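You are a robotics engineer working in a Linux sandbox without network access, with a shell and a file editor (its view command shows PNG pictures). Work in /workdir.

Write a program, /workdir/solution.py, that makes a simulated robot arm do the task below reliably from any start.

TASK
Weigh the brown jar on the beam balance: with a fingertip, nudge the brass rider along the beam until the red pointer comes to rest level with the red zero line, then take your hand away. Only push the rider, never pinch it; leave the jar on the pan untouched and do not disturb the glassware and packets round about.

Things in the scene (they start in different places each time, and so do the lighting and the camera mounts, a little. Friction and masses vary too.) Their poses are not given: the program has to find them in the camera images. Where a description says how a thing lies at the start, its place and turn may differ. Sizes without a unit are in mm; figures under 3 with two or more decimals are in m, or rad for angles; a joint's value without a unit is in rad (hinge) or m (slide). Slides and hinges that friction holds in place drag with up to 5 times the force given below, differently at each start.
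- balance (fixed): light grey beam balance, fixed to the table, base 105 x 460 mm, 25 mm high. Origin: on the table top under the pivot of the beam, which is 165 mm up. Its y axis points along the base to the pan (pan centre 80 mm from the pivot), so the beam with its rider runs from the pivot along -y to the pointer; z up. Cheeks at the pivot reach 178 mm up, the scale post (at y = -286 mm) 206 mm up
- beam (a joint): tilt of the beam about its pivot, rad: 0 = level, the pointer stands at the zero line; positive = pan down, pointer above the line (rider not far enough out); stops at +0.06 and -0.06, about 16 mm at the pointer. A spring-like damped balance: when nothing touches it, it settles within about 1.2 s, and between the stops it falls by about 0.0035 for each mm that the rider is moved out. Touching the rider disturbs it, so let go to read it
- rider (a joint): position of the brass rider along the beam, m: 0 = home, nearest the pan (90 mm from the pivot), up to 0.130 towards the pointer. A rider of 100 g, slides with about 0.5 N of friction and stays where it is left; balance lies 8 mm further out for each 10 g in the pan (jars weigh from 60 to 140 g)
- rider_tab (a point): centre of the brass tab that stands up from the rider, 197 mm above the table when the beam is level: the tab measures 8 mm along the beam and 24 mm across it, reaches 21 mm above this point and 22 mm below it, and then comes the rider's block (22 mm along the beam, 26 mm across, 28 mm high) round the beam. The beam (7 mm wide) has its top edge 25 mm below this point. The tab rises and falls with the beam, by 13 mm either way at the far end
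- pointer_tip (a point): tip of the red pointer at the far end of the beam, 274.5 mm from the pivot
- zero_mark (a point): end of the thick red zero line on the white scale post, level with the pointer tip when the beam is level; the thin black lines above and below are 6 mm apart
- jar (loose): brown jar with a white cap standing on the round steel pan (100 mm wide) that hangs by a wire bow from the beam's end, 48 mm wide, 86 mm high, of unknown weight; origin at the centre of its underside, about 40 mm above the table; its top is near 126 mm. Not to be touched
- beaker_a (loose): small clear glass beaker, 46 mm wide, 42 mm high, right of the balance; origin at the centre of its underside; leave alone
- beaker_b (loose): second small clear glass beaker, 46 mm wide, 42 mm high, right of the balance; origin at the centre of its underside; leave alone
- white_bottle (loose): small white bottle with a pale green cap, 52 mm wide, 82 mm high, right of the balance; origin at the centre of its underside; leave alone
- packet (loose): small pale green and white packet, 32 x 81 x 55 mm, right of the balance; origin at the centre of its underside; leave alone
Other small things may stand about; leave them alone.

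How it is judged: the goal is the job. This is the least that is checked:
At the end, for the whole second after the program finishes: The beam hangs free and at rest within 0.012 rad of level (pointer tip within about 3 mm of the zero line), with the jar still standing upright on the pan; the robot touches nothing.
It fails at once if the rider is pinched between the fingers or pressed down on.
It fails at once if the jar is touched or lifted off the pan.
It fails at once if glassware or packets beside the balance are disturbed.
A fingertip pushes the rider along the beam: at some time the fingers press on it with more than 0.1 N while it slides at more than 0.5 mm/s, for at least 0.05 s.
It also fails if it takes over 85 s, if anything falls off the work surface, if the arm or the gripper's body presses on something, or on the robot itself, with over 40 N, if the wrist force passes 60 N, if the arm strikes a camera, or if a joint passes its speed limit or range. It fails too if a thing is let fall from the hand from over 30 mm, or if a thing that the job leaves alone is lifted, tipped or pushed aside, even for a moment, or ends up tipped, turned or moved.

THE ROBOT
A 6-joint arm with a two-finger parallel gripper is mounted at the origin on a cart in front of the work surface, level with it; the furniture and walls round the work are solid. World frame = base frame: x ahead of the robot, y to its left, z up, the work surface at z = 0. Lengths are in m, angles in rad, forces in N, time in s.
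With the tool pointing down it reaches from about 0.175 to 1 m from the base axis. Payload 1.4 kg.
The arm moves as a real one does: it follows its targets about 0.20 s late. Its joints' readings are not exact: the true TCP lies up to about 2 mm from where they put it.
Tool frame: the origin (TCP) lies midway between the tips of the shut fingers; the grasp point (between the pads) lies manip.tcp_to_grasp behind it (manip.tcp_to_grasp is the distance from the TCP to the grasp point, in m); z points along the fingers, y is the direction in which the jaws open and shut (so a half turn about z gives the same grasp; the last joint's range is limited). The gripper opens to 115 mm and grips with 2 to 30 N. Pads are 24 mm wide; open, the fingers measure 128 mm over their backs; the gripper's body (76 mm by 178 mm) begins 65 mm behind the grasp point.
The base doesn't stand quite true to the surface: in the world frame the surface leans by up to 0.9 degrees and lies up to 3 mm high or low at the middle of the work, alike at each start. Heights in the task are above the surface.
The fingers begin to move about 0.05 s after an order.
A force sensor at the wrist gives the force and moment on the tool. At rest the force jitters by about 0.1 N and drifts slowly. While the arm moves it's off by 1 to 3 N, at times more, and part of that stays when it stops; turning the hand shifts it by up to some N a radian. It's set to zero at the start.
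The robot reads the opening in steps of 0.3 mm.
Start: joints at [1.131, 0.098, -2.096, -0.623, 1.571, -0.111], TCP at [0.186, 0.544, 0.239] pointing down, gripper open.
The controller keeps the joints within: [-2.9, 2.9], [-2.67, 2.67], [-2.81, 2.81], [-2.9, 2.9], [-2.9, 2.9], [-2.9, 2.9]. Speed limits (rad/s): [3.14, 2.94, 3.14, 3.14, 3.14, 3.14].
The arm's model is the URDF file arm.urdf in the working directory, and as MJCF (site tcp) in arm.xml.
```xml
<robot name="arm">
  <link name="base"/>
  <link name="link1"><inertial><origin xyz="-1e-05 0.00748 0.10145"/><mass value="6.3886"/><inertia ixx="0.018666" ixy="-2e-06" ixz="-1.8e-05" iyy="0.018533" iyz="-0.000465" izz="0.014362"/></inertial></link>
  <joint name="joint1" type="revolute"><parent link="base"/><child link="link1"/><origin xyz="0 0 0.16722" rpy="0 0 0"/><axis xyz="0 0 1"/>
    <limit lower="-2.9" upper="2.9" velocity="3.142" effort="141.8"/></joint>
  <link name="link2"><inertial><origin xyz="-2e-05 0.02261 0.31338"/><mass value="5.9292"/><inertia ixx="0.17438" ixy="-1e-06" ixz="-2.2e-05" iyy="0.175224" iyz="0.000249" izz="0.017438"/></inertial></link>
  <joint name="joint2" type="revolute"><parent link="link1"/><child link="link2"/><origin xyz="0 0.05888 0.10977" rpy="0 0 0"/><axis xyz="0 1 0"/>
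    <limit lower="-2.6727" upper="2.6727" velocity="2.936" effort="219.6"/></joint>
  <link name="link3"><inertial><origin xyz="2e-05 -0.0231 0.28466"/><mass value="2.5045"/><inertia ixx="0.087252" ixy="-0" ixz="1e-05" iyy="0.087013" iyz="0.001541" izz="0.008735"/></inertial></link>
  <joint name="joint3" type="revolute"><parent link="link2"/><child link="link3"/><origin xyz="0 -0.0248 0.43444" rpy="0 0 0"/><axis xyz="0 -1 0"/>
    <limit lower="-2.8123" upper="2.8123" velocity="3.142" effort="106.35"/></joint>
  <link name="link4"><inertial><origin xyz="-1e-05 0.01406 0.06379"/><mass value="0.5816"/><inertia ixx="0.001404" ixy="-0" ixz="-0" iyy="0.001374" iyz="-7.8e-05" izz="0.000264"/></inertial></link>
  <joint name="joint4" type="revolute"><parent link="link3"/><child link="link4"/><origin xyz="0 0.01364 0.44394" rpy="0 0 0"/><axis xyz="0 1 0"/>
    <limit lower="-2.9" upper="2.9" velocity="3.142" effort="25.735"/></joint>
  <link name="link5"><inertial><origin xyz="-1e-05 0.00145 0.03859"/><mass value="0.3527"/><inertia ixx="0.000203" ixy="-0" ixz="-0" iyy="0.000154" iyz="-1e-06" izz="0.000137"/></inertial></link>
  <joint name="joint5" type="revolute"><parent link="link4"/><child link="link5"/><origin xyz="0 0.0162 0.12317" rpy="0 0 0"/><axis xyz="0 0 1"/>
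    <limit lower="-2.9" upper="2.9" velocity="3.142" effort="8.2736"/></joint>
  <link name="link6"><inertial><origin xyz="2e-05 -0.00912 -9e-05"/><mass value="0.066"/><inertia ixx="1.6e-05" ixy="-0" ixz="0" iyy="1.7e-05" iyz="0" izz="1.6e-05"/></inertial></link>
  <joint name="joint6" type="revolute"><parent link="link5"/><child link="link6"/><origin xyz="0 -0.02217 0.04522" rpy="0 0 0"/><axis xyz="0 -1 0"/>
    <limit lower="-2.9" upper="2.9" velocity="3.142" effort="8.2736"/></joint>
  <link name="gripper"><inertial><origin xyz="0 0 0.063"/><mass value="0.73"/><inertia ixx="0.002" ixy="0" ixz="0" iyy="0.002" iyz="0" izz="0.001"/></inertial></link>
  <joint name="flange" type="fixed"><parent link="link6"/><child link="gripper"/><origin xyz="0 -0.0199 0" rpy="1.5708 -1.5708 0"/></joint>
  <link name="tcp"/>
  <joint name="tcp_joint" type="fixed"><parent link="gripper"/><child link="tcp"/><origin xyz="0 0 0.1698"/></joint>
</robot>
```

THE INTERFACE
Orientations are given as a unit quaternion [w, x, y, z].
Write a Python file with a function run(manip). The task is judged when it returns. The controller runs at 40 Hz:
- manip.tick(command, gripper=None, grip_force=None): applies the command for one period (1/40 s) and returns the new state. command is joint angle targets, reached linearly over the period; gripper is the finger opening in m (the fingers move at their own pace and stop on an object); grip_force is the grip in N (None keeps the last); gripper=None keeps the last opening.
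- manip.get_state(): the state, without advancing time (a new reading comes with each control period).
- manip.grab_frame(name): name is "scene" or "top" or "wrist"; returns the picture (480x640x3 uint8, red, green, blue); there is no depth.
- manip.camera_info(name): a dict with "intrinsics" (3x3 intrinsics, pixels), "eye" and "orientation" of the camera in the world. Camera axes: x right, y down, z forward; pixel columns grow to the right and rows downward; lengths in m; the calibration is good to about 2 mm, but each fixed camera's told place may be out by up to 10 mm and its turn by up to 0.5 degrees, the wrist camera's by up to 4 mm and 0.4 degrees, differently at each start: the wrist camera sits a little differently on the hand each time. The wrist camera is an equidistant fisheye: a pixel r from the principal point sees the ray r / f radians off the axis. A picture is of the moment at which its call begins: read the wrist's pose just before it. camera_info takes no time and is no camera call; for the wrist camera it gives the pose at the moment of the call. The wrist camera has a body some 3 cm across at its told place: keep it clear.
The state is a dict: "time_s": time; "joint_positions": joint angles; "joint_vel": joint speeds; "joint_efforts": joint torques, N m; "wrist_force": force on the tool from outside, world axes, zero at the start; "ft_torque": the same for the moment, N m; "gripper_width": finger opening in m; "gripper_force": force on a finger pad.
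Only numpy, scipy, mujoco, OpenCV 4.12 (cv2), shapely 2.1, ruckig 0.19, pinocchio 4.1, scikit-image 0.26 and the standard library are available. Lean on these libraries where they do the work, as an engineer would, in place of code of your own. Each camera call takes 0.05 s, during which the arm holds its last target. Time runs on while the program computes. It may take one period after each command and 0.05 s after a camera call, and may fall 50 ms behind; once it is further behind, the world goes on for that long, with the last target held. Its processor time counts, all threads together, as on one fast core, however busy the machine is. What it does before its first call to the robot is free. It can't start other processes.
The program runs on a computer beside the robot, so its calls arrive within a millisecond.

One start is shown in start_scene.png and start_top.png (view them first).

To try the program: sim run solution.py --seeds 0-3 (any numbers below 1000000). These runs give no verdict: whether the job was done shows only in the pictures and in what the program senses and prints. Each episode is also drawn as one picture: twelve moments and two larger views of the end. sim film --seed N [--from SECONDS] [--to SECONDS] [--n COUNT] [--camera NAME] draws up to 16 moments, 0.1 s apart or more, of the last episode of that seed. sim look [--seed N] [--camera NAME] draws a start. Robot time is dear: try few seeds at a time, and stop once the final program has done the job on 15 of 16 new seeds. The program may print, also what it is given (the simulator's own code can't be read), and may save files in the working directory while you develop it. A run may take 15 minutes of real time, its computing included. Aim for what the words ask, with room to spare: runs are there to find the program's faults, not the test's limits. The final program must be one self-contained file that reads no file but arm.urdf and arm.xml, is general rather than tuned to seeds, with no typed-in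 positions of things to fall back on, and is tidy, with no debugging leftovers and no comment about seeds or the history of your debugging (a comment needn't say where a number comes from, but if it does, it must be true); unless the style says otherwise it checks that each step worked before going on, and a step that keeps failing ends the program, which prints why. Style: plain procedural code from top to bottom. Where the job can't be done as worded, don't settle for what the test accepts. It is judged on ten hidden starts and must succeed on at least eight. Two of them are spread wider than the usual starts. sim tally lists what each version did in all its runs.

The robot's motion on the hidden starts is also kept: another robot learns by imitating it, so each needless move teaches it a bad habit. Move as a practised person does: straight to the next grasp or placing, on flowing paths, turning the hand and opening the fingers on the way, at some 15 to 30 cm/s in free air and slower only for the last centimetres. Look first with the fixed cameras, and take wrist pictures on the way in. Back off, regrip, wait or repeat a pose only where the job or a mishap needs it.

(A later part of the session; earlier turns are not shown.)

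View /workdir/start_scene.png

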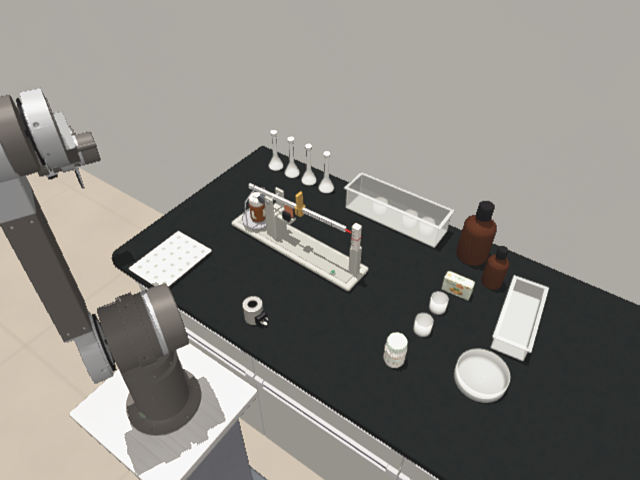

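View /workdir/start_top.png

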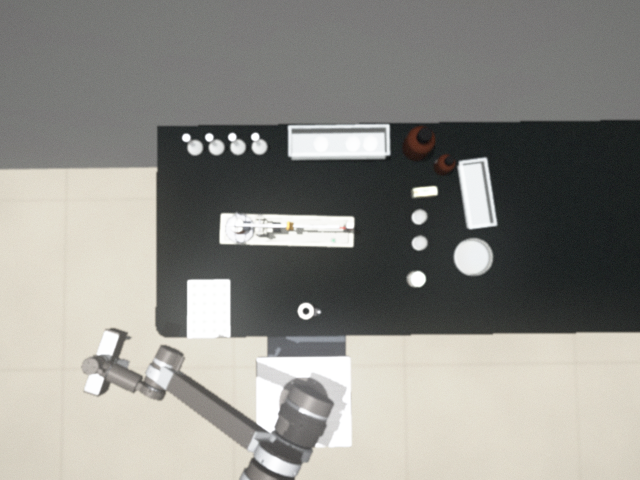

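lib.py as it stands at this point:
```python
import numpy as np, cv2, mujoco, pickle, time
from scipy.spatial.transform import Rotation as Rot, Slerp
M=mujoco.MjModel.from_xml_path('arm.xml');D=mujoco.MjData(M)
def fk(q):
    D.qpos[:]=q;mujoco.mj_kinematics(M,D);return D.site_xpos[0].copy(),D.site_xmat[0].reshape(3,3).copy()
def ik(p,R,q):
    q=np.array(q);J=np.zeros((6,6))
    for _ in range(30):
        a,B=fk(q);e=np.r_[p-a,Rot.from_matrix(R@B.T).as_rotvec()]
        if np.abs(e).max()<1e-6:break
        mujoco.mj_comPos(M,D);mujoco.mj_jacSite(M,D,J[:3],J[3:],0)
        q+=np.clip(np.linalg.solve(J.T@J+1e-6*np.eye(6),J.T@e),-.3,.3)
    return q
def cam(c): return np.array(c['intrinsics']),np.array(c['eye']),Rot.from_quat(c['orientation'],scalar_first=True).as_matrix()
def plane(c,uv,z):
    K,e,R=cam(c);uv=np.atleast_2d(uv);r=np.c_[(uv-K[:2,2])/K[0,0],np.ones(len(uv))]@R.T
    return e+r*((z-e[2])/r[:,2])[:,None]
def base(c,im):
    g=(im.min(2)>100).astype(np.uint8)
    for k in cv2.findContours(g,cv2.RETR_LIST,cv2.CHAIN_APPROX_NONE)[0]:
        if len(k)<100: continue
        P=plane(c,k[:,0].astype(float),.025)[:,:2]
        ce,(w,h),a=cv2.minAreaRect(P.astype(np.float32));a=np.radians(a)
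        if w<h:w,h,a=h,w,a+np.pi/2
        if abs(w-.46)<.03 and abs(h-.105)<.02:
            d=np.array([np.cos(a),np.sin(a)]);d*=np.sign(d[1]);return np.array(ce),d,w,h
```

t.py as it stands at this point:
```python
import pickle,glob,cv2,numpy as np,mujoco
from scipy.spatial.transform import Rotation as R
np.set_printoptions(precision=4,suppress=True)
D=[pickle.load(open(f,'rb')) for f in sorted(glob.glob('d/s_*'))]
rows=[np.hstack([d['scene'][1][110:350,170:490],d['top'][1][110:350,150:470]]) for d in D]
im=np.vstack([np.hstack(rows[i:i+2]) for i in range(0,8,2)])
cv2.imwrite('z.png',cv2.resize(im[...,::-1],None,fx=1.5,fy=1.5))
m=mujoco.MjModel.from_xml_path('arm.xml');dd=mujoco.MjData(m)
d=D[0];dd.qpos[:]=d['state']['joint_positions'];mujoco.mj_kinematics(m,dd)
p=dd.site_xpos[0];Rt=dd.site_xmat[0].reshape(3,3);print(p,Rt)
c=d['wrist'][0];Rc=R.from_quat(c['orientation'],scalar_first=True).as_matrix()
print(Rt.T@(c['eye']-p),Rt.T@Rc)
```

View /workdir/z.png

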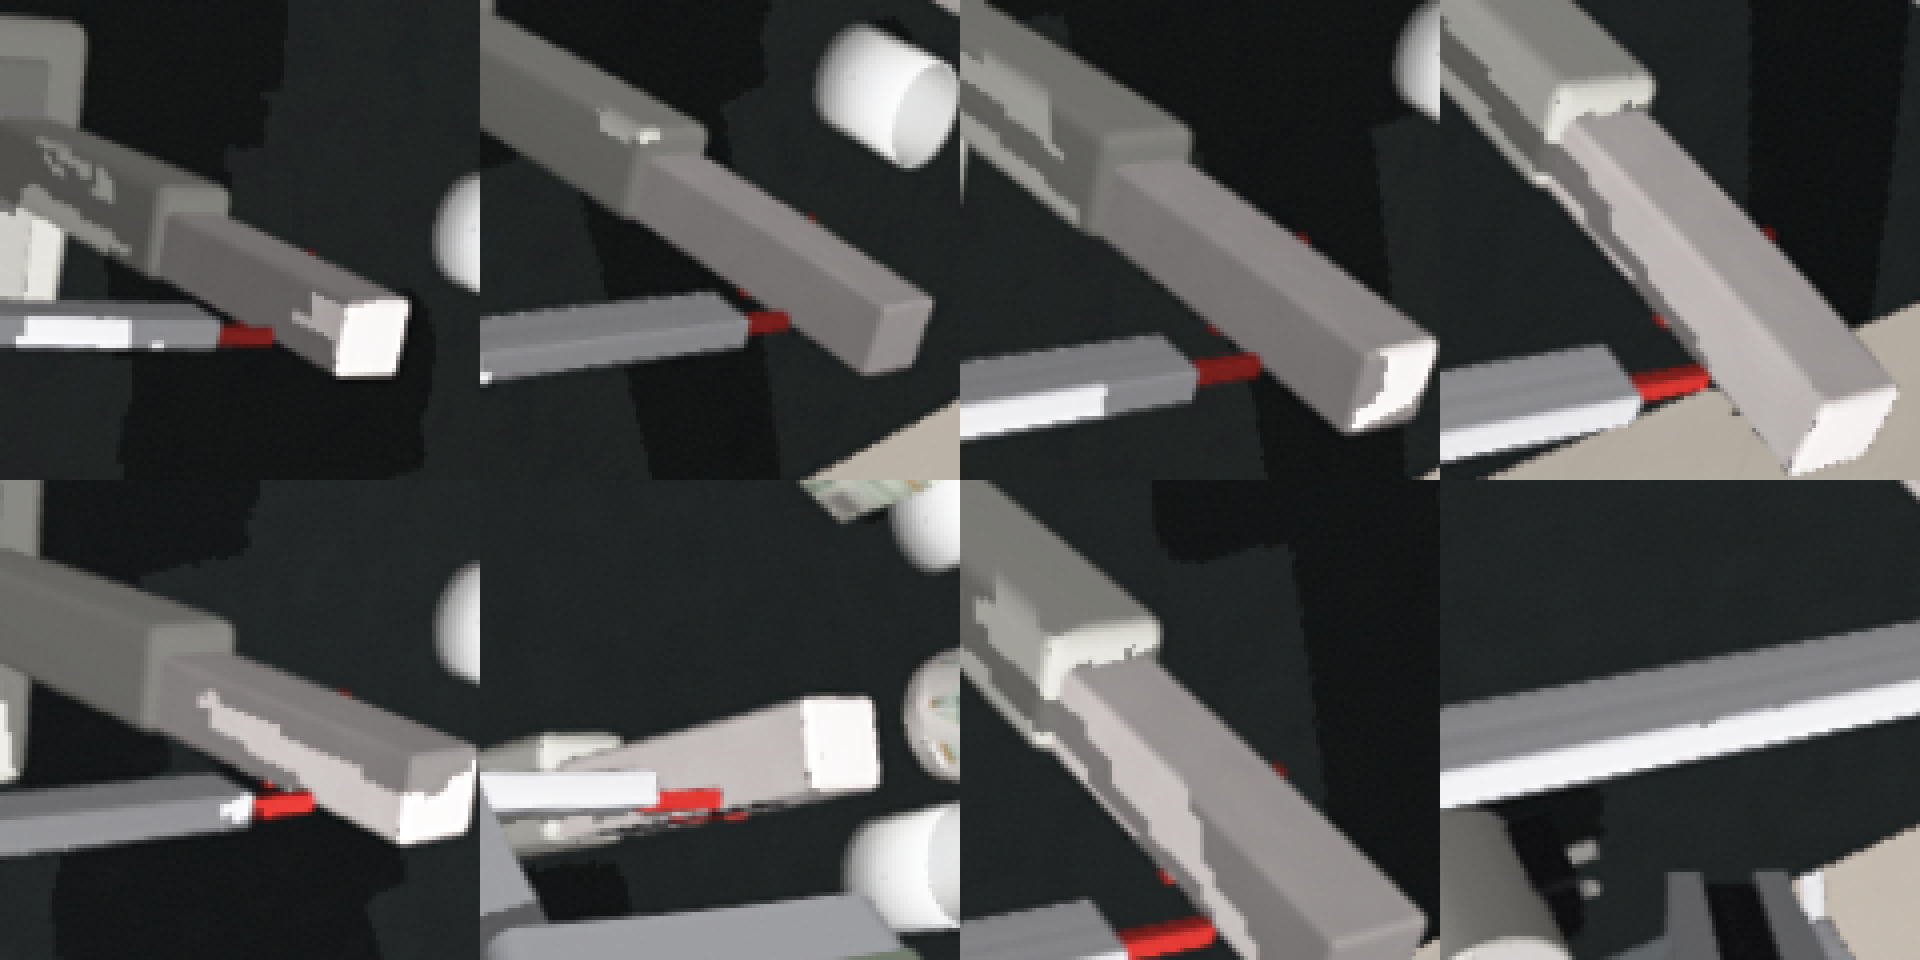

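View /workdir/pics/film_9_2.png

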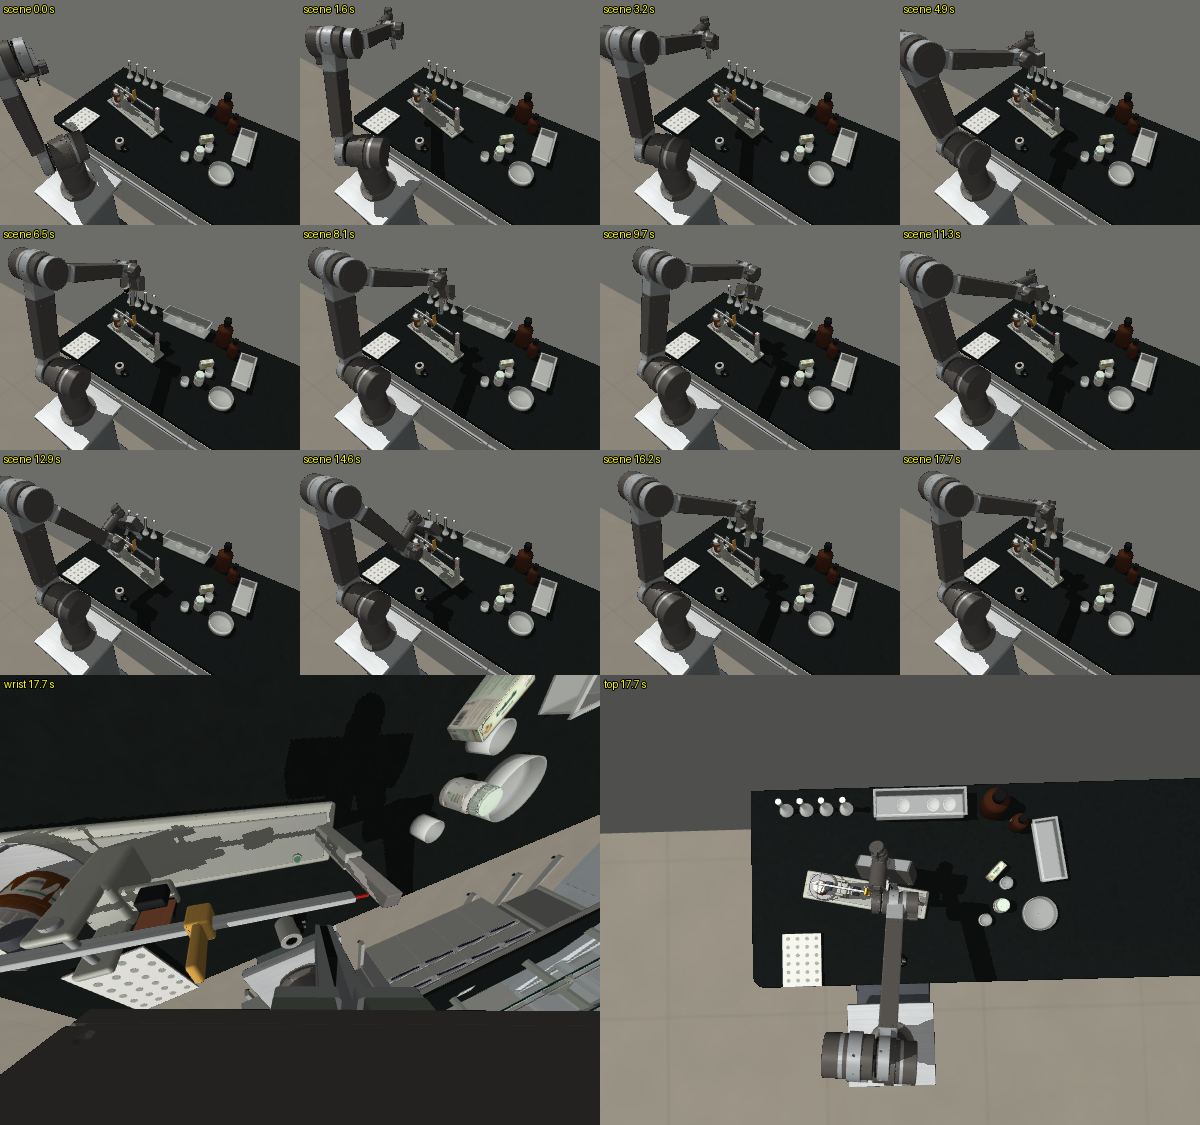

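```bash
cd /workdir; cat > t.py <<'E'
from lib import *
from scipy.optimize import least_squares
np.set_printoptions(precision=4,suppress=True,linewidth=150)
o,B,out=pickle.load(open('d/p1.pkl','rb'))
def proj(c,P):
    K,e,R=cam(c);v=(np.atleast_2d(P)-e)@R;r=np.hypot(v[:,0],v[:,1]);return K[:2,2]+K[0,0]*v[:,:2]*(np.arctan2(r,v[:,2])/r)[:,None]
for i,(c,im,st) in enumerate(out):
    f=im.astype(float);r,g,b=f.transpose(2,0,1)
    for nm,m in (('red',(r-np.maximum(g,b)>25)&(g<.45*r)&(g-b<.1*r)),('green',(g-r>25)&(g-b>10)),('brass',(r-b>.45*r)&(g>.6*r)&(g<.95*r)&(r>70))):
        n,l,s,ce=cv2.connectedComponentsWithStats(m.astype(np.uint8))
        print(i,nm,[(ce[k].round(1).tolist(),int(s[k,4]),im[l==k].mean(0).astype(int).tolist()) for k in range(1,n) if nm=='red' or s[k,4]>20][:8])
c,im,st=out[3];K,e,R=cam(c);p,Rt=fk(st['joint_positions'])
cv2.imwrite('z.png',cv2.resize(im[270:430,290:450,::-1],None,fx=6,fy=6,interpolation=0))
for P in [(0,0,0),(.012,0,0),(.012,.0065,0),(.012,-.0065,0),(.012,.0065,-.04),(.012,-.0065,-.04)]: print(P,(proj(c,p+Rt@P)-[290,270])*6+3)
E
python t.py
```

View /workdir/z.png

```text
0 red []
0 green []
0 brass [([516.0, 224.0], 51, [121, 76, 54]), ([622.0, 235.0], 40, [93, 57, 43])]
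1 red [([577.0, 232.0], 1, [65, 26, 25]), ([561.1, 253.7], 66, [108, 30, 27])]
1 green [([472.7, 239.3], 62, [112, 167, 127])]
1 brass [([382.3, 253.5], 1276, [177, 145, 80]), ([328.9, 235.6], 224, [91, 56, 41])]
2 red [([533.0, 164.0], 1, [82, 36, 33]), ([515.0, 183.0], 1, [92, 30, 28]), ([521.4, 190.2], 50, [107, 30, 28])]
2 green [([406.6, 155.6], 64, [109, 162, 124])]
2 brass [([348.7, 223.6], 2724, [167, 133, 73]), ([271.2, 201.9], 739, [108, 66, 49]), ([101.3, 191.4], 29, [87, 56, 41])]
3 red [([485.3, 178.7], 3, [79, 28, 26]), ([462.5, 202.0], 2, [83, 32, 30]), ([466.6, 211.8], 93, [110, 30, 27])]
3 green [([350.4, 168.2], 85, [107, 162, 123])]
3 brass [([162.5, 234.1], 944, [108, 66, 49]), ([230.0, 258.8], 2902, [164, 132, 73])]
4 red [([502.0, 127.5], 6, [73, 21, 20]), ([474.2, 149.8], 5, [112, 40, 38]), ([477.3, 165.0], 121, [161, 43, 39])]
4 green [([353.8, 88.3], 94, [101, 154, 115])]
4 brass [([153.0, 201.9], 1468, [123, 75, 55]), ([224.5, 229.7], 3489, [157, 124, 68]), ([9.5, 198.6], 40, [77, 48, 33])]
5 red [([460.3, 260.6], 96, [181, 49, 46])]
5 green [([348.1, 246.3], 88, [121, 179, 137])]
5 brass [([232.1, 290.8], 2245, [167, 136, 76]), ([166.7, 269.3], 507, [99, 61, 45])]
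6 red [([461.2, 359.8], 69, [220, 61, 56]), ([471.8, 363.8], 12, [128, 47, 45])]
6 green []
6 brass [([228.9, 347.3], 1590, [213, 180, 100])]
7 red [([459.7, 192.0], 3, [98, 35, 32]), ([430.8, 219.2], 5, [134, 43, 41]), ([431.6, 234.1], 179, [170, 46, 43])]
7 green [([313.2, 166.4], 113, [112, 167, 128])]
7 brass [([86.6, 267.3], 1328, [117, 71, 53]), ([145.2, 306.1], 4337, [142, 112, 62])]
(0, 0, 0) [[422.7476 226.3258]]
(0.012, 0, 0) [[429.098   76.7811]]
(0.012, 0.0065, 0) [[517.5283  75.8573]]
(0.012, -0.0065, 0) [[339.8595  77.4525]]
(0.012, 0.0065, -0.04) [[618.0312 332.813 ]]
(0.012, -0.0065, -0.04) [[389.1857 338.0233]]
```

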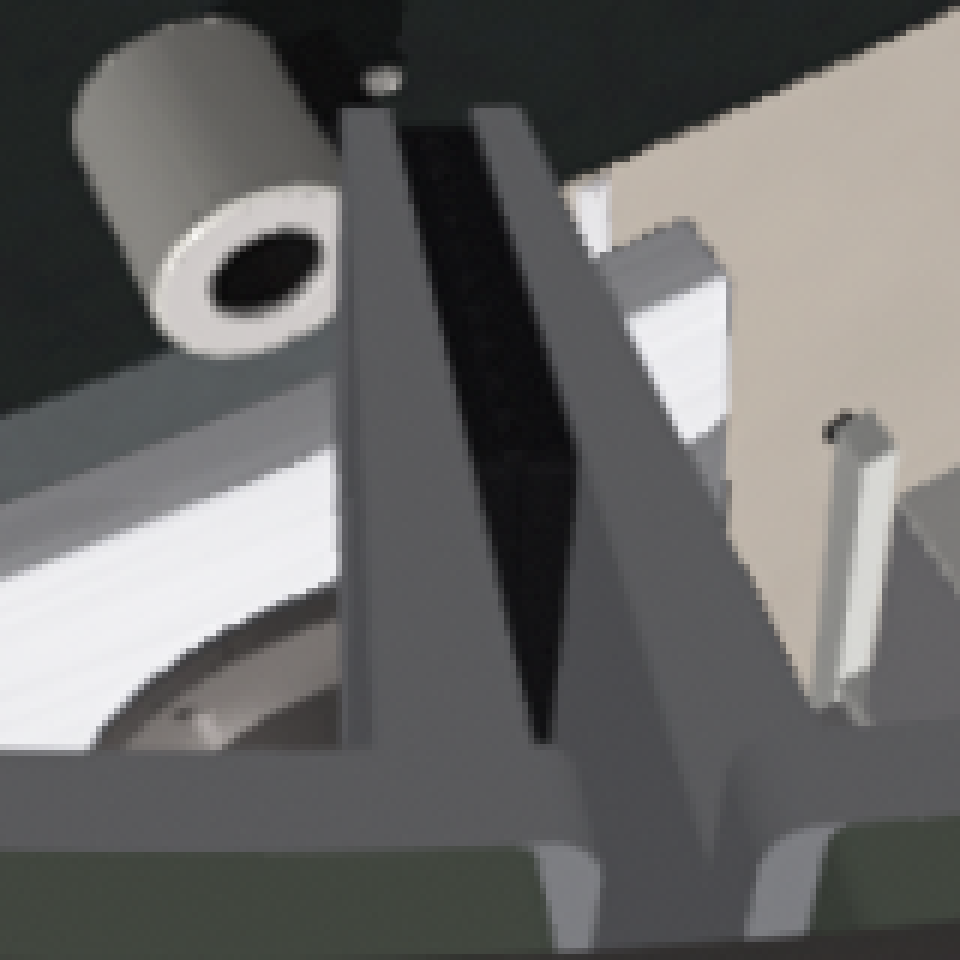

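```bash
cd /workdir; cat > t.py <<'E'
from lib import *
from scipy.optimize import least_squares
np.set_printoptions(precision=4,suppress=True,linewidth=150)
o,B,out=pickle.load(open('d/p1.pkl','rb'))
def proj(c,P,x):
    K,e,R=cam(c);e=e+R@x[:3];R=R@Rot.from_rotvec(x[3:6]).as_matrix();v=(np.atleast_2d(P)-e)@R;r=np.hypot(v[:,0],v[:,1]);return (K[:2,2]+K[0,0]*v[:,:2]*(np.arctan2(r,v[:,2])/r)[:,None])[0]
F={'far':{1:(577,232),2:(533,164),3:(485.3,178.7),4:(502,127.5),7:(459.7,192)},
'near':{2:(515,183),3:(462.5,202),4:(474.2,149.8),7:(430.8,219.2)},
'ptr':{1:(561.1,253.7),2:(521.4,190.2),3:(466.6,211.8),4:(477.3,165),5:(460.3,260.6),6:(461.2,359.8),7:(431.6,234.1)},
'green':{1:(472.7,239.3),2:(406.6,155.6),3:(350.4,168.2),4:(353.8,88.3),5:(348.1,246.3),7:(313.2,166.4)},'rider':{}}
for i in range(1,8):
    r,g,b=out[i][1].astype(float).transpose(2,0,1);m=(r-b>.4*r)&(g>.7*r)&(g<.95*r)&(r>60)
    n,l,s,ce=cv2.connectedComponentsWithStats(m.astype(np.uint8));k=1+s[1:,4].argmax();F['rider'][i]=s[k,:2]+(s[k,2:4]-1)/2
import itertools
C=np.array(list(itertools.product((-.012,.012),(-.004,.004),(-.022,.021)))+list(itertools.product((-.013,.013),(-.011,.011),(-.05,-.022))))@Rot.from_euler('x',-.06).as_matrix().T
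def res(x):
    r=[]
    for j,(n,f) in enumerate(F.items()):
        P=x[6+3*j:9+3*j]
        for i,uv in f.items():
            if n=='rider':
                U=np.array([proj(out[i][0],o+B@(P+c),x) for c in C]);r.append((U.min(0)+U.max(0))/2-uv)
            else:r.append(proj(out[i][0],o+B@P,x)-uv)
    return np.r_[np.ravel(r),x[:3]/.004,x[3:6]/.007]
x=least_squares(res,np.r_[np.zeros(6),np.tile([0,-.2,.1],5)]).x
print(x.reshape(-1,3));print(res(x).reshape(-1,2).T.round(1))
E
python t.py
```

```text
[[-0.0001 -0.0019 -0.0006]
 [-0.     -0.0012 -0.0062]
 [ 0.0048 -0.3024  0.1666]
 [-0.0142 -0.2833  0.1654]
 [-0.0124 -0.2736  0.1815]
 [-0.0394 -0.2471  0.0289]
 [-0.0108 -0.0998  0.2024]]
[[ 0.5 -0.1  0.2 -0.3 -0.1 -0.1  0.1  0.1 -0.1  0.2 -0.9 -0.3  0.1 -0.5  0.2  0.7  0.4 -0.1 -0.  -0.3  0.2 -0.   0.7 -0.1  0.1  0.4 -0.1 -0.4 -0.4
  -0.  -0.1 -0.2]
 [-0.  -0.2  0.2  0.3 -0.3 -0.   0.1  0.3 -0.3 -0.2  0.1  0.1  0.3 -0.  -0.2 -0.1 -0.1 -0.1  0.   0.1  0.1 -0.  -0.6  0.6 -0.3 -0.  -0.   0.3  0.1
  -0.5 -0.  -0.9]]
```

```bash
cd /workdir; cat > solution.py <<'E'
"""Weigh the jar: nudge the rider of the beam balance until the pointer rests at the zero line.

The top camera finds the balance and wrist pictures on the way in refine its pose. The back of the
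shut fingers then pushes the rider by as much as the pointer asks for, lets go, and the wrist
camera reads the pointer against the corner of the zero line that juts out of the scale post.
"""
import itertools

import cv2
import mujoco
import numpy as np
from ruckig import InputParameter, Ruckig, Trajectory
from scipy.optimize import least_squares
from scipy.spatial.transform import Rotation

PERIOD = 1 / 40

# The balance in its own frame (m, rad). The beam's frame has its origin at the pivot.
BASE_SIZE = np.array([0.105, 0.460])
BASE_TOP = 0.025
BASE_CENTRE_Y = -0.085
PIVOT = np.array([0.0, 0.0, 0.165])
ZERO_CORNER = np.array([0.017, -0.297, 0.166])
POINTER_MIDDLE = np.array([0.0, -0.268, 0.0])
RIDER_HOME = 0.090
RIDER_TRAVEL = 0.130
TAB_HEIGHT = 0.032
TAB_HALF = 0.004
BLOCK_HALF = np.array([0.013, 0.011])
RIDER_CORNERS = np.array(
    list(itertools.product((-0.012, 0.012), (-TAB_HALF, TAB_HALF), (0.010, 0.053)))
    + list(itertools.product((-0.013, 0.013), (-0.011, 0.011), (-0.018, 0.010))))
TILT_STOP = 0.06
TILT_PER_M = 3.5
LIGHTEST_JAR_PLACE = 0.046  # just short of where a 60 g jar balances

# How the hand works.
OUT, BACK = 1, -1           # directions of a push: towards the pointer, towards the pivot
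FINGERTIP_HALF = 0.0065
PUSH_HEIGHT = 0.029         # above the beam's axis, a little under the middle of the tab
LEAN = np.radians(15)       # the fingertip leads, so that nothing else meets the tab
ROLL = np.radians(25)       # gives the wrist camera a side view of the pointer
ENTRY_GAP = 0.012
RELEASE_GAP = 0.005
FREE_SPEED = 0.28
PUSH_SPEED = 0.05
PUSH_FORCE_LIMIT = 12.0
LEVEL_ENOUGH = 0.006
MAX_NUDGES = 12

MODEL = mujoco.MjModel.from_xml_path("arm.xml")
DATA = mujoco.MjData(MODEL)
UP = np.array([0.0, 0.0, 1.0])


# ---------------------------------------------------------------- the arm

def forward(q):
    """Position and rotation matrix of the TCP."""
    DATA.qpos[:] = q
    mujoco.mj_kinematics(MODEL, DATA)
    return DATA.site_xpos[0].copy(), DATA.site_xmat[0].reshape(3, 3).copy()


def inverse(position, rotation, q):
    """Joint angles near q that put the TCP in the given pose."""
    jacobian = np.zeros((6, 6))
    for _ in range(20):
        p, r = forward(q)
        error = np.r_[position - p, Rotation.from_matrix(rotation @ r.T).as_rotvec()]
        if np.abs(error).max() < 1e-5 and np.all(np.abs(q) < MODEL.jnt_range[:, 1] - 0.05):
            return q
        mujoco.mj_comPos(MODEL, DATA)
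        mujoco.mj_jacSite(MODEL, DATA, jacobian[:3], jacobian[3:], 0)
        q = q + np.linalg.solve(jacobian.T @ jacobian + 1e-6 * np.eye(6), jacobian.T @ error)
    raise RuntimeError("the arm cannot reach the pose it needs")


def now(manip):
    return manip.get_state()["time_s"]


def hold(manip, q, seconds):
    for _ in range(round(seconds / PERIOD)):
        manip.tick(q)


def plan_path(q, points, rotation, speed, acceleration, turned_by=1.0):
    """A jerk-limited Bezier path from the pose of q by the control points to the last of them.

    Returns its duration and a function of time that gives position, rotation and distance left.
    The hand has finished turning after the share turned_by of the way.
    """
    start, start_rotation = forward(q)
    u = np.linspace(0, 1, 400)[:, None]
    curve = np.array([start, *points])[:, None, :]
    while len(curve) > 1:
        curve = (1 - u) * curve[:-1] + u * curve[1:]
    curve = curve[0]
    arc = np.r_[0, np.cumsum(np.linalg.norm(np.diff(curve, axis=0), axis=1))]
    turn = Rotation.from_matrix(rotation @ start_rotation.T).as_rotvec()

    limits, profile = InputParameter(1), Trajectory(1)
    limits.current_position, limits.target_position = [0.0], [arc[-1]]
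    limits.max_velocity, limits.max_acceleration = [speed], [acceleration]
    limits.max_jerk = [6 * acceleration]
    Ruckig(1).calculate(limits, profile)

    def pose_at(t):
        done = profile.at_time(min(t, profile.duration))[0][0]
        share = min(1.0, done / (arc[-1] * turned_by))
        turned = Rotation.from_rotvec(turn * share ** 2 * (3 - 2 * share)).as_matrix()
        position = np.array([np.interp(done, arc, axis) for axis in curve.T])
        return position, turned @ start_rotation, arc[-1] - done

    return profile.duration, pose_at


def move(manip, q, points, rotation, speed, acceleration):
    """Follow a path; if the hand meets anything firm, retrace the last part of it and give up."""
    duration, pose_at = plan_path(q, points, rotation, speed, acceleration)
    free_force = manip.get_state()["wrist_force"]
    trail = []
    for t in np.arange(PERIOD, duration + PERIOD, PERIOD):
        trail.append(q)
        q = inverse(*pose_at(t)[:2], q)
        force = np.linalg.norm(manip.tick(q)["wrist_force"] - free_force)
        if force > PUSH_FORCE_LIMIT:
            for earlier in trail[::-1][8:30]:
                manip.tick(earlier)
            raise RuntimeError(f"the hand met something firm ({force:.0f} N)")
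    return q


# ---------------------------------------------------------------- the balance's geometry
# A balance is a dict: "origin" and "axes" of its frame, the "rider" place and the beam's "tilt".

def to_world(balance, points):
    return balance["origin"] + points @ balance["axes"].T


def beam_axes(balance):
    return Rotation.from_rotvec([-balance["tilt"], 0, 0]).as_matrix()


def beam_to_world(balance, points):
    return to_world(balance, PIVOT + points @ beam_axes(balance).T)


def rider_corners(balance):
    return beam_to_world(balance, RIDER_CORNERS - [0, RIDER_HOME + balance["rider"], 0])


def hand_pose(balance, direction, place):
    """The TCP pose in which the fingertip just touches the tab of a rider at the given place."""
    slant = Rotation.from_euler("xy", [-direction * LEAN, ROLL]).as_matrix()
    rotation = balance["axes"] @ slant @ np.diag([1.0, -1.0, -1.0])
    face = np.array([0, direction * TAB_HALF - RIDER_HOME - place, PUSH_HEIGHT])
    return beam_to_world(balance, face) - direction * FINGERTIP_HALF * rotation[:, 1], rotation


# ---------------------------------------------------------------- the cameras

def take_picture(manip, name):
    info = manip.camera_info(name)
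    image = manip.grab_frame(name)
    intrinsics = np.asarray(info["intrinsics"])
    camera = {"focal": intrinsics[0, 0], "centre": intrinsics[:2, 2], "fisheye": name == "wrist",
              "eye": np.asarray(info["eye"]),
              "axes": Rotation.from_quat(info["orientation"], scalar_first=True).as_matrix()}
    return camera, image


def project(camera, points):
    local = (np.atleast_2d(points) - camera["eye"]) @ camera["axes"]
    radius = np.maximum(np.hypot(local[:, 0], local[:, 1]), 1e-9)
    scale = np.arctan2(radius, local[:, 2]) / radius if camera["fisheye"] else 1 / local[:, 2]
    return camera["centre"] + camera["focal"] * local[:, :2] * scale[:, None]


def on_upright_plane(camera, pixels, balance, x):
    """Where wrist pixels lie, in the balance's frame, if they are on its plane of that x."""
    offset = (np.atleast_2d(pixels) - camera["centre"]) / camera["focal"]
    angle = np.linalg.norm(offset, axis=1)
    rays = np.c_[offset * np.sinc(angle / np.pi)[:, None], np.cos(angle)]
    rays = rays @ camera["axes"].T @ balance["axes"]
    eye = (camera["eye"] - balance["origin"]) @ balance["axes"]
    return eye + rays * ((x - eye[0]) / rays[:, 0])[:, None]


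def red_mask(image):
    r, g, b = cv2.split(image.astype(np.float32))
    excess = r - np.maximum(g, b)
    return (excess > 20) & (excess > 0.35 * r) & (g - b < 0.18 * excess)


def brass_mask(image):
    r, g, b = cv2.split(image.astype(np.float32))
    return (r > 45) & (r - b > 0.35 * r) & (g > 0.7 * r) & (g < 1.03 * r)


def pixels_of(mask):
    return np.argwhere(mask)[:, ::-1].astype(float)


def largest_blob(mask, near, radius, least):
    """Pixels of the largest blob near a pixel; None if there is none or the frame cuts it."""
    _, labels, stats, centres = cv2.connectedComponentsWithStats(mask.astype(np.uint8))
    areas = stats[:, cv2.CC_STAT_AREA] * (np.linalg.norm(centres - near, axis=1) < radius)
    areas[0] = 0
    best = areas.argmax()
    x, y, width, height = stats[best, :4]
    if areas[best] < least or min(x, y, mask.shape[1] - x - width, mask.shape[0] - y - height) < 2:
        return None
    return pixels_of(labels == best)


def box_centre(pixels):
    return (pixels.min(axis=0) + pixels.max(axis=0)) / 2


def find_zero_corner(camera, red, balance):
    """The pixel of the speck of zero line that shows past the scale post, or None."""
    pixels = pixels_of(red)
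    points = on_upright_plane(camera, pixels, balance, ZERO_CORNER[0])
    pixels = pixels[np.linalg.norm(points - ZERO_CORNER, axis=1) < 0.012]
    return pixels.mean(axis=0) if len(pixels) else None


# ---------------------------------------------------------------- finding and reading the balance

def find_balance(manip):
    """Rough pose of the balance, from its bright base and its brass rider in the top picture."""
    camera, image = take_picture(manip, "top")
    cell, size, middle = 0.003, 400, np.array([0.55, 0.0])

    def plan_view(source, yaw, height):
        """The picture as a map of the plane at that height; columns run along the turned y axis."""
        axes = Rotation.from_euler("z", yaw).as_matrix()
        cells = np.float32([[0, 0], [size, 0], [size, size], [0, size]])
        points = np.c_[(cells[:, ::-1] - size / 2) * cell, np.zeros(4)] @ axes.T + [*middle, height]
        warp = cv2.getPerspectiveTransform(np.float32(project(camera, points)), cells)
        return cv2.warpPerspective(source, warp, (size, size)), axes

    def base_match(yaw):
        """Best contrast between a base-sized rectangle and a narrow ring round it."""
        view, axes = plan_view(bright, yaw, BASE_TOP)
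        inner = (BASE_SIZE[::-1] / cell).astype(int) // 2 * 2 + 1
        inside = cv2.boxFilter(view, -1, tuple(inner), normalize=False)
        ring = cv2.boxFilter(view, -1, tuple(inner + 8), normalize=False) - inside
        score = inside / inner.prod() - ring / ((inner + 8).prod() - inner.prod())
        _, best, _, (column, row) = cv2.minMaxLoc(score)
        centre = np.array([row - size / 2, column - size / 2, 0]) * cell
        return best, yaw, axes, [*middle, 0] + axes @ (centre - [0, BASE_CENTRE_Y, 0])

    grey = cv2.cvtColor(image, cv2.COLOR_RGB2GRAY)
    bright = np.float32(cv2.threshold(grey, 0, 1, cv2.THRESH_OTSU)[1])
    yaw = 0.0
    for span, step in ((48, 4), (3, 0.5)):
        yaws = yaw + np.radians(np.arange(-span, span + step, step))
        score, yaw, axes, origin = max(map(base_match, yaws), key=lambda match: match[0])
    if score < 0.6:
        raise RuntimeError("the top camera does not show the balance's base")

    balance = {"origin": origin, "axes": axes, "rider": 0.0, "tilt": TILT_STOP}
    places = np.arange(0, RIDER_TRAVEL, 0.002)
    track = np.array([[0, -RIDER_HOME - place, TAB_HEIGHT / 2] for place in places])
    pixels = np.float32(project(camera, beam_to_world(balance, track)))
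    yellow = cv2.blur(np.float32(image[..., 1]) - np.float32(image[..., 2]), (5, 5))
    along = cv2.remap(yellow, pixels[None, :, 0], pixels[None, :, 1], cv2.INTER_LINEAR)[0]
    balance["rider"] = places[along.argmax()]
    return balance


def predict_pixel(camera, feature, balance):
    if feature == "rider":
        return box_centre(project(camera, rider_corners(balance)))
    if feature == "pointer":
        return project(camera, beam_to_world(balance, POINTER_MIDDLE))[0]
    return project(camera, to_world(balance, ZERO_CORNER))[0]


def fit_balance(rough, sightings):
    """The balance near the rough one that best explains the sightings, and the misses in pixels."""
    spread = np.array([0.02, 0.02, 0.006, 0.01, 0.01, 0.012, 0.02, 0.06])

    def varied(steps):
        change = steps * spread
        return {"origin": rough["origin"] + change[:3],
                "axes": rough["axes"] @ Rotation.from_rotvec(change[3:6]).as_matrix(),
                "rider": rough["rider"] + change[6], "tilt": rough["tilt"] + change[7]}

    def residuals(steps):
        balance = varied(steps)
        misses = [predict_pixel(camera, feature, balance) - pixel
                  for camera, feature, pixel in sightings]
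        return np.r_[np.ravel(misses), steps]

    result = least_squares(residuals, np.zeros(8), method="lm", xtol=1e-2, ftol=1e-2)
    return varied(result.x), np.linalg.norm(result.fun[:-8].reshape(-1, 2), axis=1)


def sight_features(manip, balance):
    """Rider, pointer and zero line in one wrist picture, as a list of (camera, feature, pixel)."""
    camera, image = take_picture(manip, "wrist")
    red = red_mask(image)
    sightings = []
    rider = largest_blob(brass_mask(image), predict_pixel(camera, "rider", balance), 90, 150)
    if rider is not None:
        sightings.append((camera, "rider", box_centre(rider)))
    pointer = largest_blob(red, predict_pixel(camera, "pointer", balance), 60, 8)
    if pointer is not None:
        sightings.append((camera, "pointer", pointer.mean(axis=0)))
    zero = find_zero_corner(camera, red, balance)
    if zero is not None:
        sightings.append((camera, "zero", zero))
    return sightings


def read_once(manip, balance):
    """Tilt of the beam and place of the rider from one wrist picture, or None."""
    camera, image = take_picture(manip, "wrist")
    red = red_mask(image)
    zero = find_zero_corner(camera, red, balance)
    pointer = largest_blob(red, predict_pixel(camera, "pointer", balance), 60, 8)
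    rider = largest_blob(brass_mask(image), predict_pixel(camera, "rider", balance), 120, 150)
    if zero is None or pointer is None or rider is None:
        return None
    pivot = PIVOT + on_upright_plane(camera, zero, balance, ZERO_CORNER[0])[0] - ZERO_CORNER
    _, y, z = on_upright_plane(camera, pointer.mean(axis=0), balance, 0.0)[0] - pivot
    tilt = np.arctan2(z, -y)

    # The edge of the block's side that is farthest from the camera is never hidden by the fingers.
    outline = on_upright_plane(camera, rider, balance, BLOCK_HALF[0]) - pivot
    places = -(outline @ beam_axes({"tilt": tilt}))[:, 1] - RIDER_HOME
    eye_place = -((camera["eye"] - balance["origin"]) @ balance["axes"])[1] - RIDER_HOME
    if eye_place < np.median(places):
        return tilt, np.percentile(places, 99.5) - BLOCK_HALF[1]
    return tilt, np.percentile(places, 0.5) + BLOCK_HALF[1]


def read_at_rest(manip, q, balance):
    """Watch the pointer until it stands still; returns the balance with tilt and rider as read."""
    began = now(manip)
    readings = []
    while now(manip) - began < 4.0:
        hold(manip, q, 0.075)
        reading = read_once(manip, balance)
        if reading is not None:
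            readings.append(reading)
        if len(readings) >= 4 and np.ptp([tilt for tilt, _ in readings[-4:]]) < 0.002:
            tilt, rider = np.mean(readings[-2:], axis=0)
            return {**balance, "tilt": tilt, "rider": rider}
    raise RuntimeError("the pointer does not come to rest" if len(readings) >= 4
                       else "the wrist camera does not show pointer, zero line and rider")


# ---------------------------------------------------------------- the steps of the job

def reach_in(manip, q, rough):
    """Swing the shutting fingers in behind the rider, correcting the aim from wrist pictures."""
    start = forward(q)[0]
    goal, rotation = hand_pose(rough, OUT, rough["rider"] - ENTRY_GAP)
    points = [start + 0.35 * (goal - start) + 0.08 * UP,
              goal + 0.07 * rough["axes"][:, 1] + 0.14 * UP, goal]
    duration, pose_at = plan_path(q, points, rotation, FREE_SPEED, 0.35, turned_by=0.75)

    balance, sightings = rough, []
    picture_distances = [0.22, 0.15, 0.09, 0.045]
    eased, correction = np.zeros(3), np.zeros(3)
    began, t = now(manip), 0.0
    while t < duration:
        earlier, t = t, now(manip) + PERIOD - began
        position, rotation, left = pose_at(t)
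        blend = 1 - np.exp((earlier - t) / 0.1)
        eased += blend * (hand_pose(balance, OUT, balance["rider"] - ENTRY_GAP)[0] - goal - eased)
        correction += blend * (eased - correction)
        q = inverse(position + correction, rotation, q)
        manip.tick(q, gripper=0.0, grip_force=10.0)
        if picture_distances and left < picture_distances[0]:
            picture_distances.pop(0)
            sightings += sight_features(manip, balance)
            if sightings:
                balance, misses = fit_balance(rough, sightings)
            if not picture_distances:
                seen = [feature for _, feature, _ in sightings]
                if min(seen.count("rider"), seen.count("pointer")) < 2 or np.median(misses) > 3:
                    raise RuntimeError("the wrist camera does not find the rider and the pointer")
    return q, balance


def go_round(manip, q, balance, direction, place):
    """Hop over the tab to push it in the other direction."""
    goal, rotation = hand_pose(balance, direction, place - direction * ENTRY_GAP)
    clear = 0.015 * direction * balance["axes"][:, 1]
    points = [forward(q)[0] + 0.08 * UP - clear, goal + 0.08 * UP + clear, goal]
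    return move(manip, q, points, rotation, 0.15, 0.35)


def nudge(manip, q, balance, direction, start, end):
    """Push the rider from start to end, along the beam as it stands, and let go of it."""
    touch, rotation = hand_pose(balance, direction, start - direction * RELEASE_GAP / 2)
    goal = hand_pose(balance, direction, end)[0]
    q = move(manip, q, [touch, touch, goal], rotation, PUSH_SPEED, 0.2)
    hold(manip, q, 0.15)
    released = hand_pose(balance, direction, end - direction * RELEASE_GAP)[0]
    return move(manip, q, [released], rotation, PUSH_SPEED, 0.4)


def withdraw(manip, q):
    position, rotation = forward(q)
    return move(manip, q, [position - 0.05 * rotation[:, 2] + 0.05 * UP], rotation, 0.2, 0.5)


def weigh(manip):
    rough = find_balance(manip)
    q, balance = reach_in(manip, manip.get_state()["joint_positions"], rough)

    # A pointer at its stop only tells that the rider is at least that far from balance, so going
    # by the pointer alone never overshoots. No jar balances short of the lightest one.
    direction, slack, idle = OUT, 0.0, 0
    for count in range(MAX_NUDGES):
        start = balance["rider"]
        end = start + balance["tilt"] / TILT_PER_M
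        if balance["tilt"] > 0.8 * TILT_STOP:
            end = max(end, LIGHTEST_JAR_PLACE)
        end = np.clip(end, 0.0, RIDER_TRAVEL)
        if direction * (end - start) < 0:
            direction = -direction
            q = go_round(manip, q, balance, direction, start + slack)
        q = nudge(manip, q, balance, direction, start + slack, end + slack)
        balance = read_at_rest(manip, q, balance)
        print(f"nudge {count + 1}: rider from {start * 1000:.1f} to {balance['rider'] * 1000:.1f} mm"
              f" (aim {end * 1000:.1f}), tilt {balance['tilt']:+.4f} rad")
        if abs(balance["tilt"]) < LEVEL_ENOUGH:
            break

        # What the rider fell short by is the offset between camera and fingertip along the beam.
        slack += end - balance["rider"]
        idle = idle + 1 if abs(balance["rider"] - start) < 0.0005 else 0
        if idle == 3 or abs(slack) > 0.015:
            withdraw(manip, q)
            raise RuntimeError("the rider does not follow the fingertip")

    q = withdraw(manip, q)
    if abs(balance["tilt"]) >= LEVEL_ENOUGH:
        raise RuntimeError(f"the beam is not level after {MAX_NUDGES} nudges")
    hold(manip, q, 0.25)
    print(f"Balanced with the rider at {balance['rider'] * 1000:.1f} mm.")


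def run(manip):
    try:
        weigh(manip)
    except RuntimeError as reason:
        print(f"Stopped: {reason}.")
E
cat > rec.py <<'E'

import pickle as _pk
_run=run
class _Rec:
    def __init__(s,m): s.m=m;s.frames=[];s.ticks=[];s.fits=[];s.info=None
    def __getattr__(s,n): return getattr(s.m,n)
    def camera_info(s,n): s.info=s.m.camera_info(n);return s.info
    def grab_frame(s,n):
        t=s.m.get_state()['time_s'];im=s.m.grab_frame(n);s.frames.append((t,n,s.info,im));return im
    def tick(s,q,**k):
        st=s.m.tick(q,**k);s.ticks.append((np.array(q),st));return st
def run(manip):
    global fit_balance,read_once
    r=_Rec(manip);f0,r0=fit_balance,read_once;reads=[]
    def fit_balance(a,b):
        o=f0(a,b);r.fits.append((a,list(b),o));return o
    def read_once(m,b):
        o=r0(m,b);reads.append((len(r.frames)-1,b,o));return o
    try:_run(r)
    finally:
        for n in ('scene','scene','scene','wrist'): r.camera_info(n);r.grab_frame(n)
        key='%d'%(abs(r.frames[0][2]['eye'][0])*1e6);print('key',key)
        _pk.dump(dict(frames=r.frames,ticks=r.ticks,fits=r.fits,reads=reads),open('d/r_%s.pkl'%key,'wb'))
E
cat > t.py <<'E'
import solution as S,pickle,glob,numpy as np,time,cv2
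np.set_printoptions(precision=4,suppress=True,linewidth=150)
class F:
    def __init__(s,d):s.d=d
    def camera_info(s,n):return s.d[n][0]
    def grab_frame(s,n):return s.d[n][1]
T=[]
for f in sorted(glob.glob('d/s_*')):
    m=F(pickle.load(open(f,'rb')));t=time.process_time();b=S.find_balance(m);print(b['origin'],np.degrees(np.arctan2(b['axes'][1,0],b['axes'][0,0])),b['rider'],time.process_time()-t)
    c,im=S.take_picture(m,'top');im=cv2.resize(im,None,fx=3,fy=3)
    P=S.project(c,S.to_world(b,np.array([[x,y+S.BASE_CENTRE_Y,.025] for x,y in [(-.0525,-.23),(.0525,-.23),(.0525,.23),(-.0525,.23)]])))*3+1
    cv2.polylines(im,[P.round().astype(np.int32)],True,(255,0,0));u=(S.predict_pixel(c,'rider',b)*3+1).astype(int);cv2.circle(im,tuple(u),2,(0,0,255),-1);T.append(im[u[1]-110:u[1]+110,u[0]-280:u[0]+280])
cv2.imwrite('z.png',np.vstack([np.hstack(T[i:i+2]) for i in (0,2,4,6)])[...,::-1])
E
python t.py
```

View /workdir/z.png

```text
[0.5441 0.052  0.    ] 13.000000000000002 0.032 0.09439453199999992
[0.5978 0.029  0.    ] -14.499999999999998 0.022 0.10342673999999996
[ 0.5864 -0.0094  0.    ] 2.5 0.02 0.10301122000000018
[0.5814 0.1691 0.    ] -11.5 0.012 0.10721007900000012
[0.5782 0.0318 0.    ] -12.0 0.03 0.10371692599999993
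[0.5396 0.0414 0.    ] -6.5 0.016 0.0975095640000001
[0.6636 0.0391 0.    ] -3.5 0.024 0.09570577800000013
[0.5252 0.2252 0.    ] -7.499999999999999 0.004 0.09858161499999984
```

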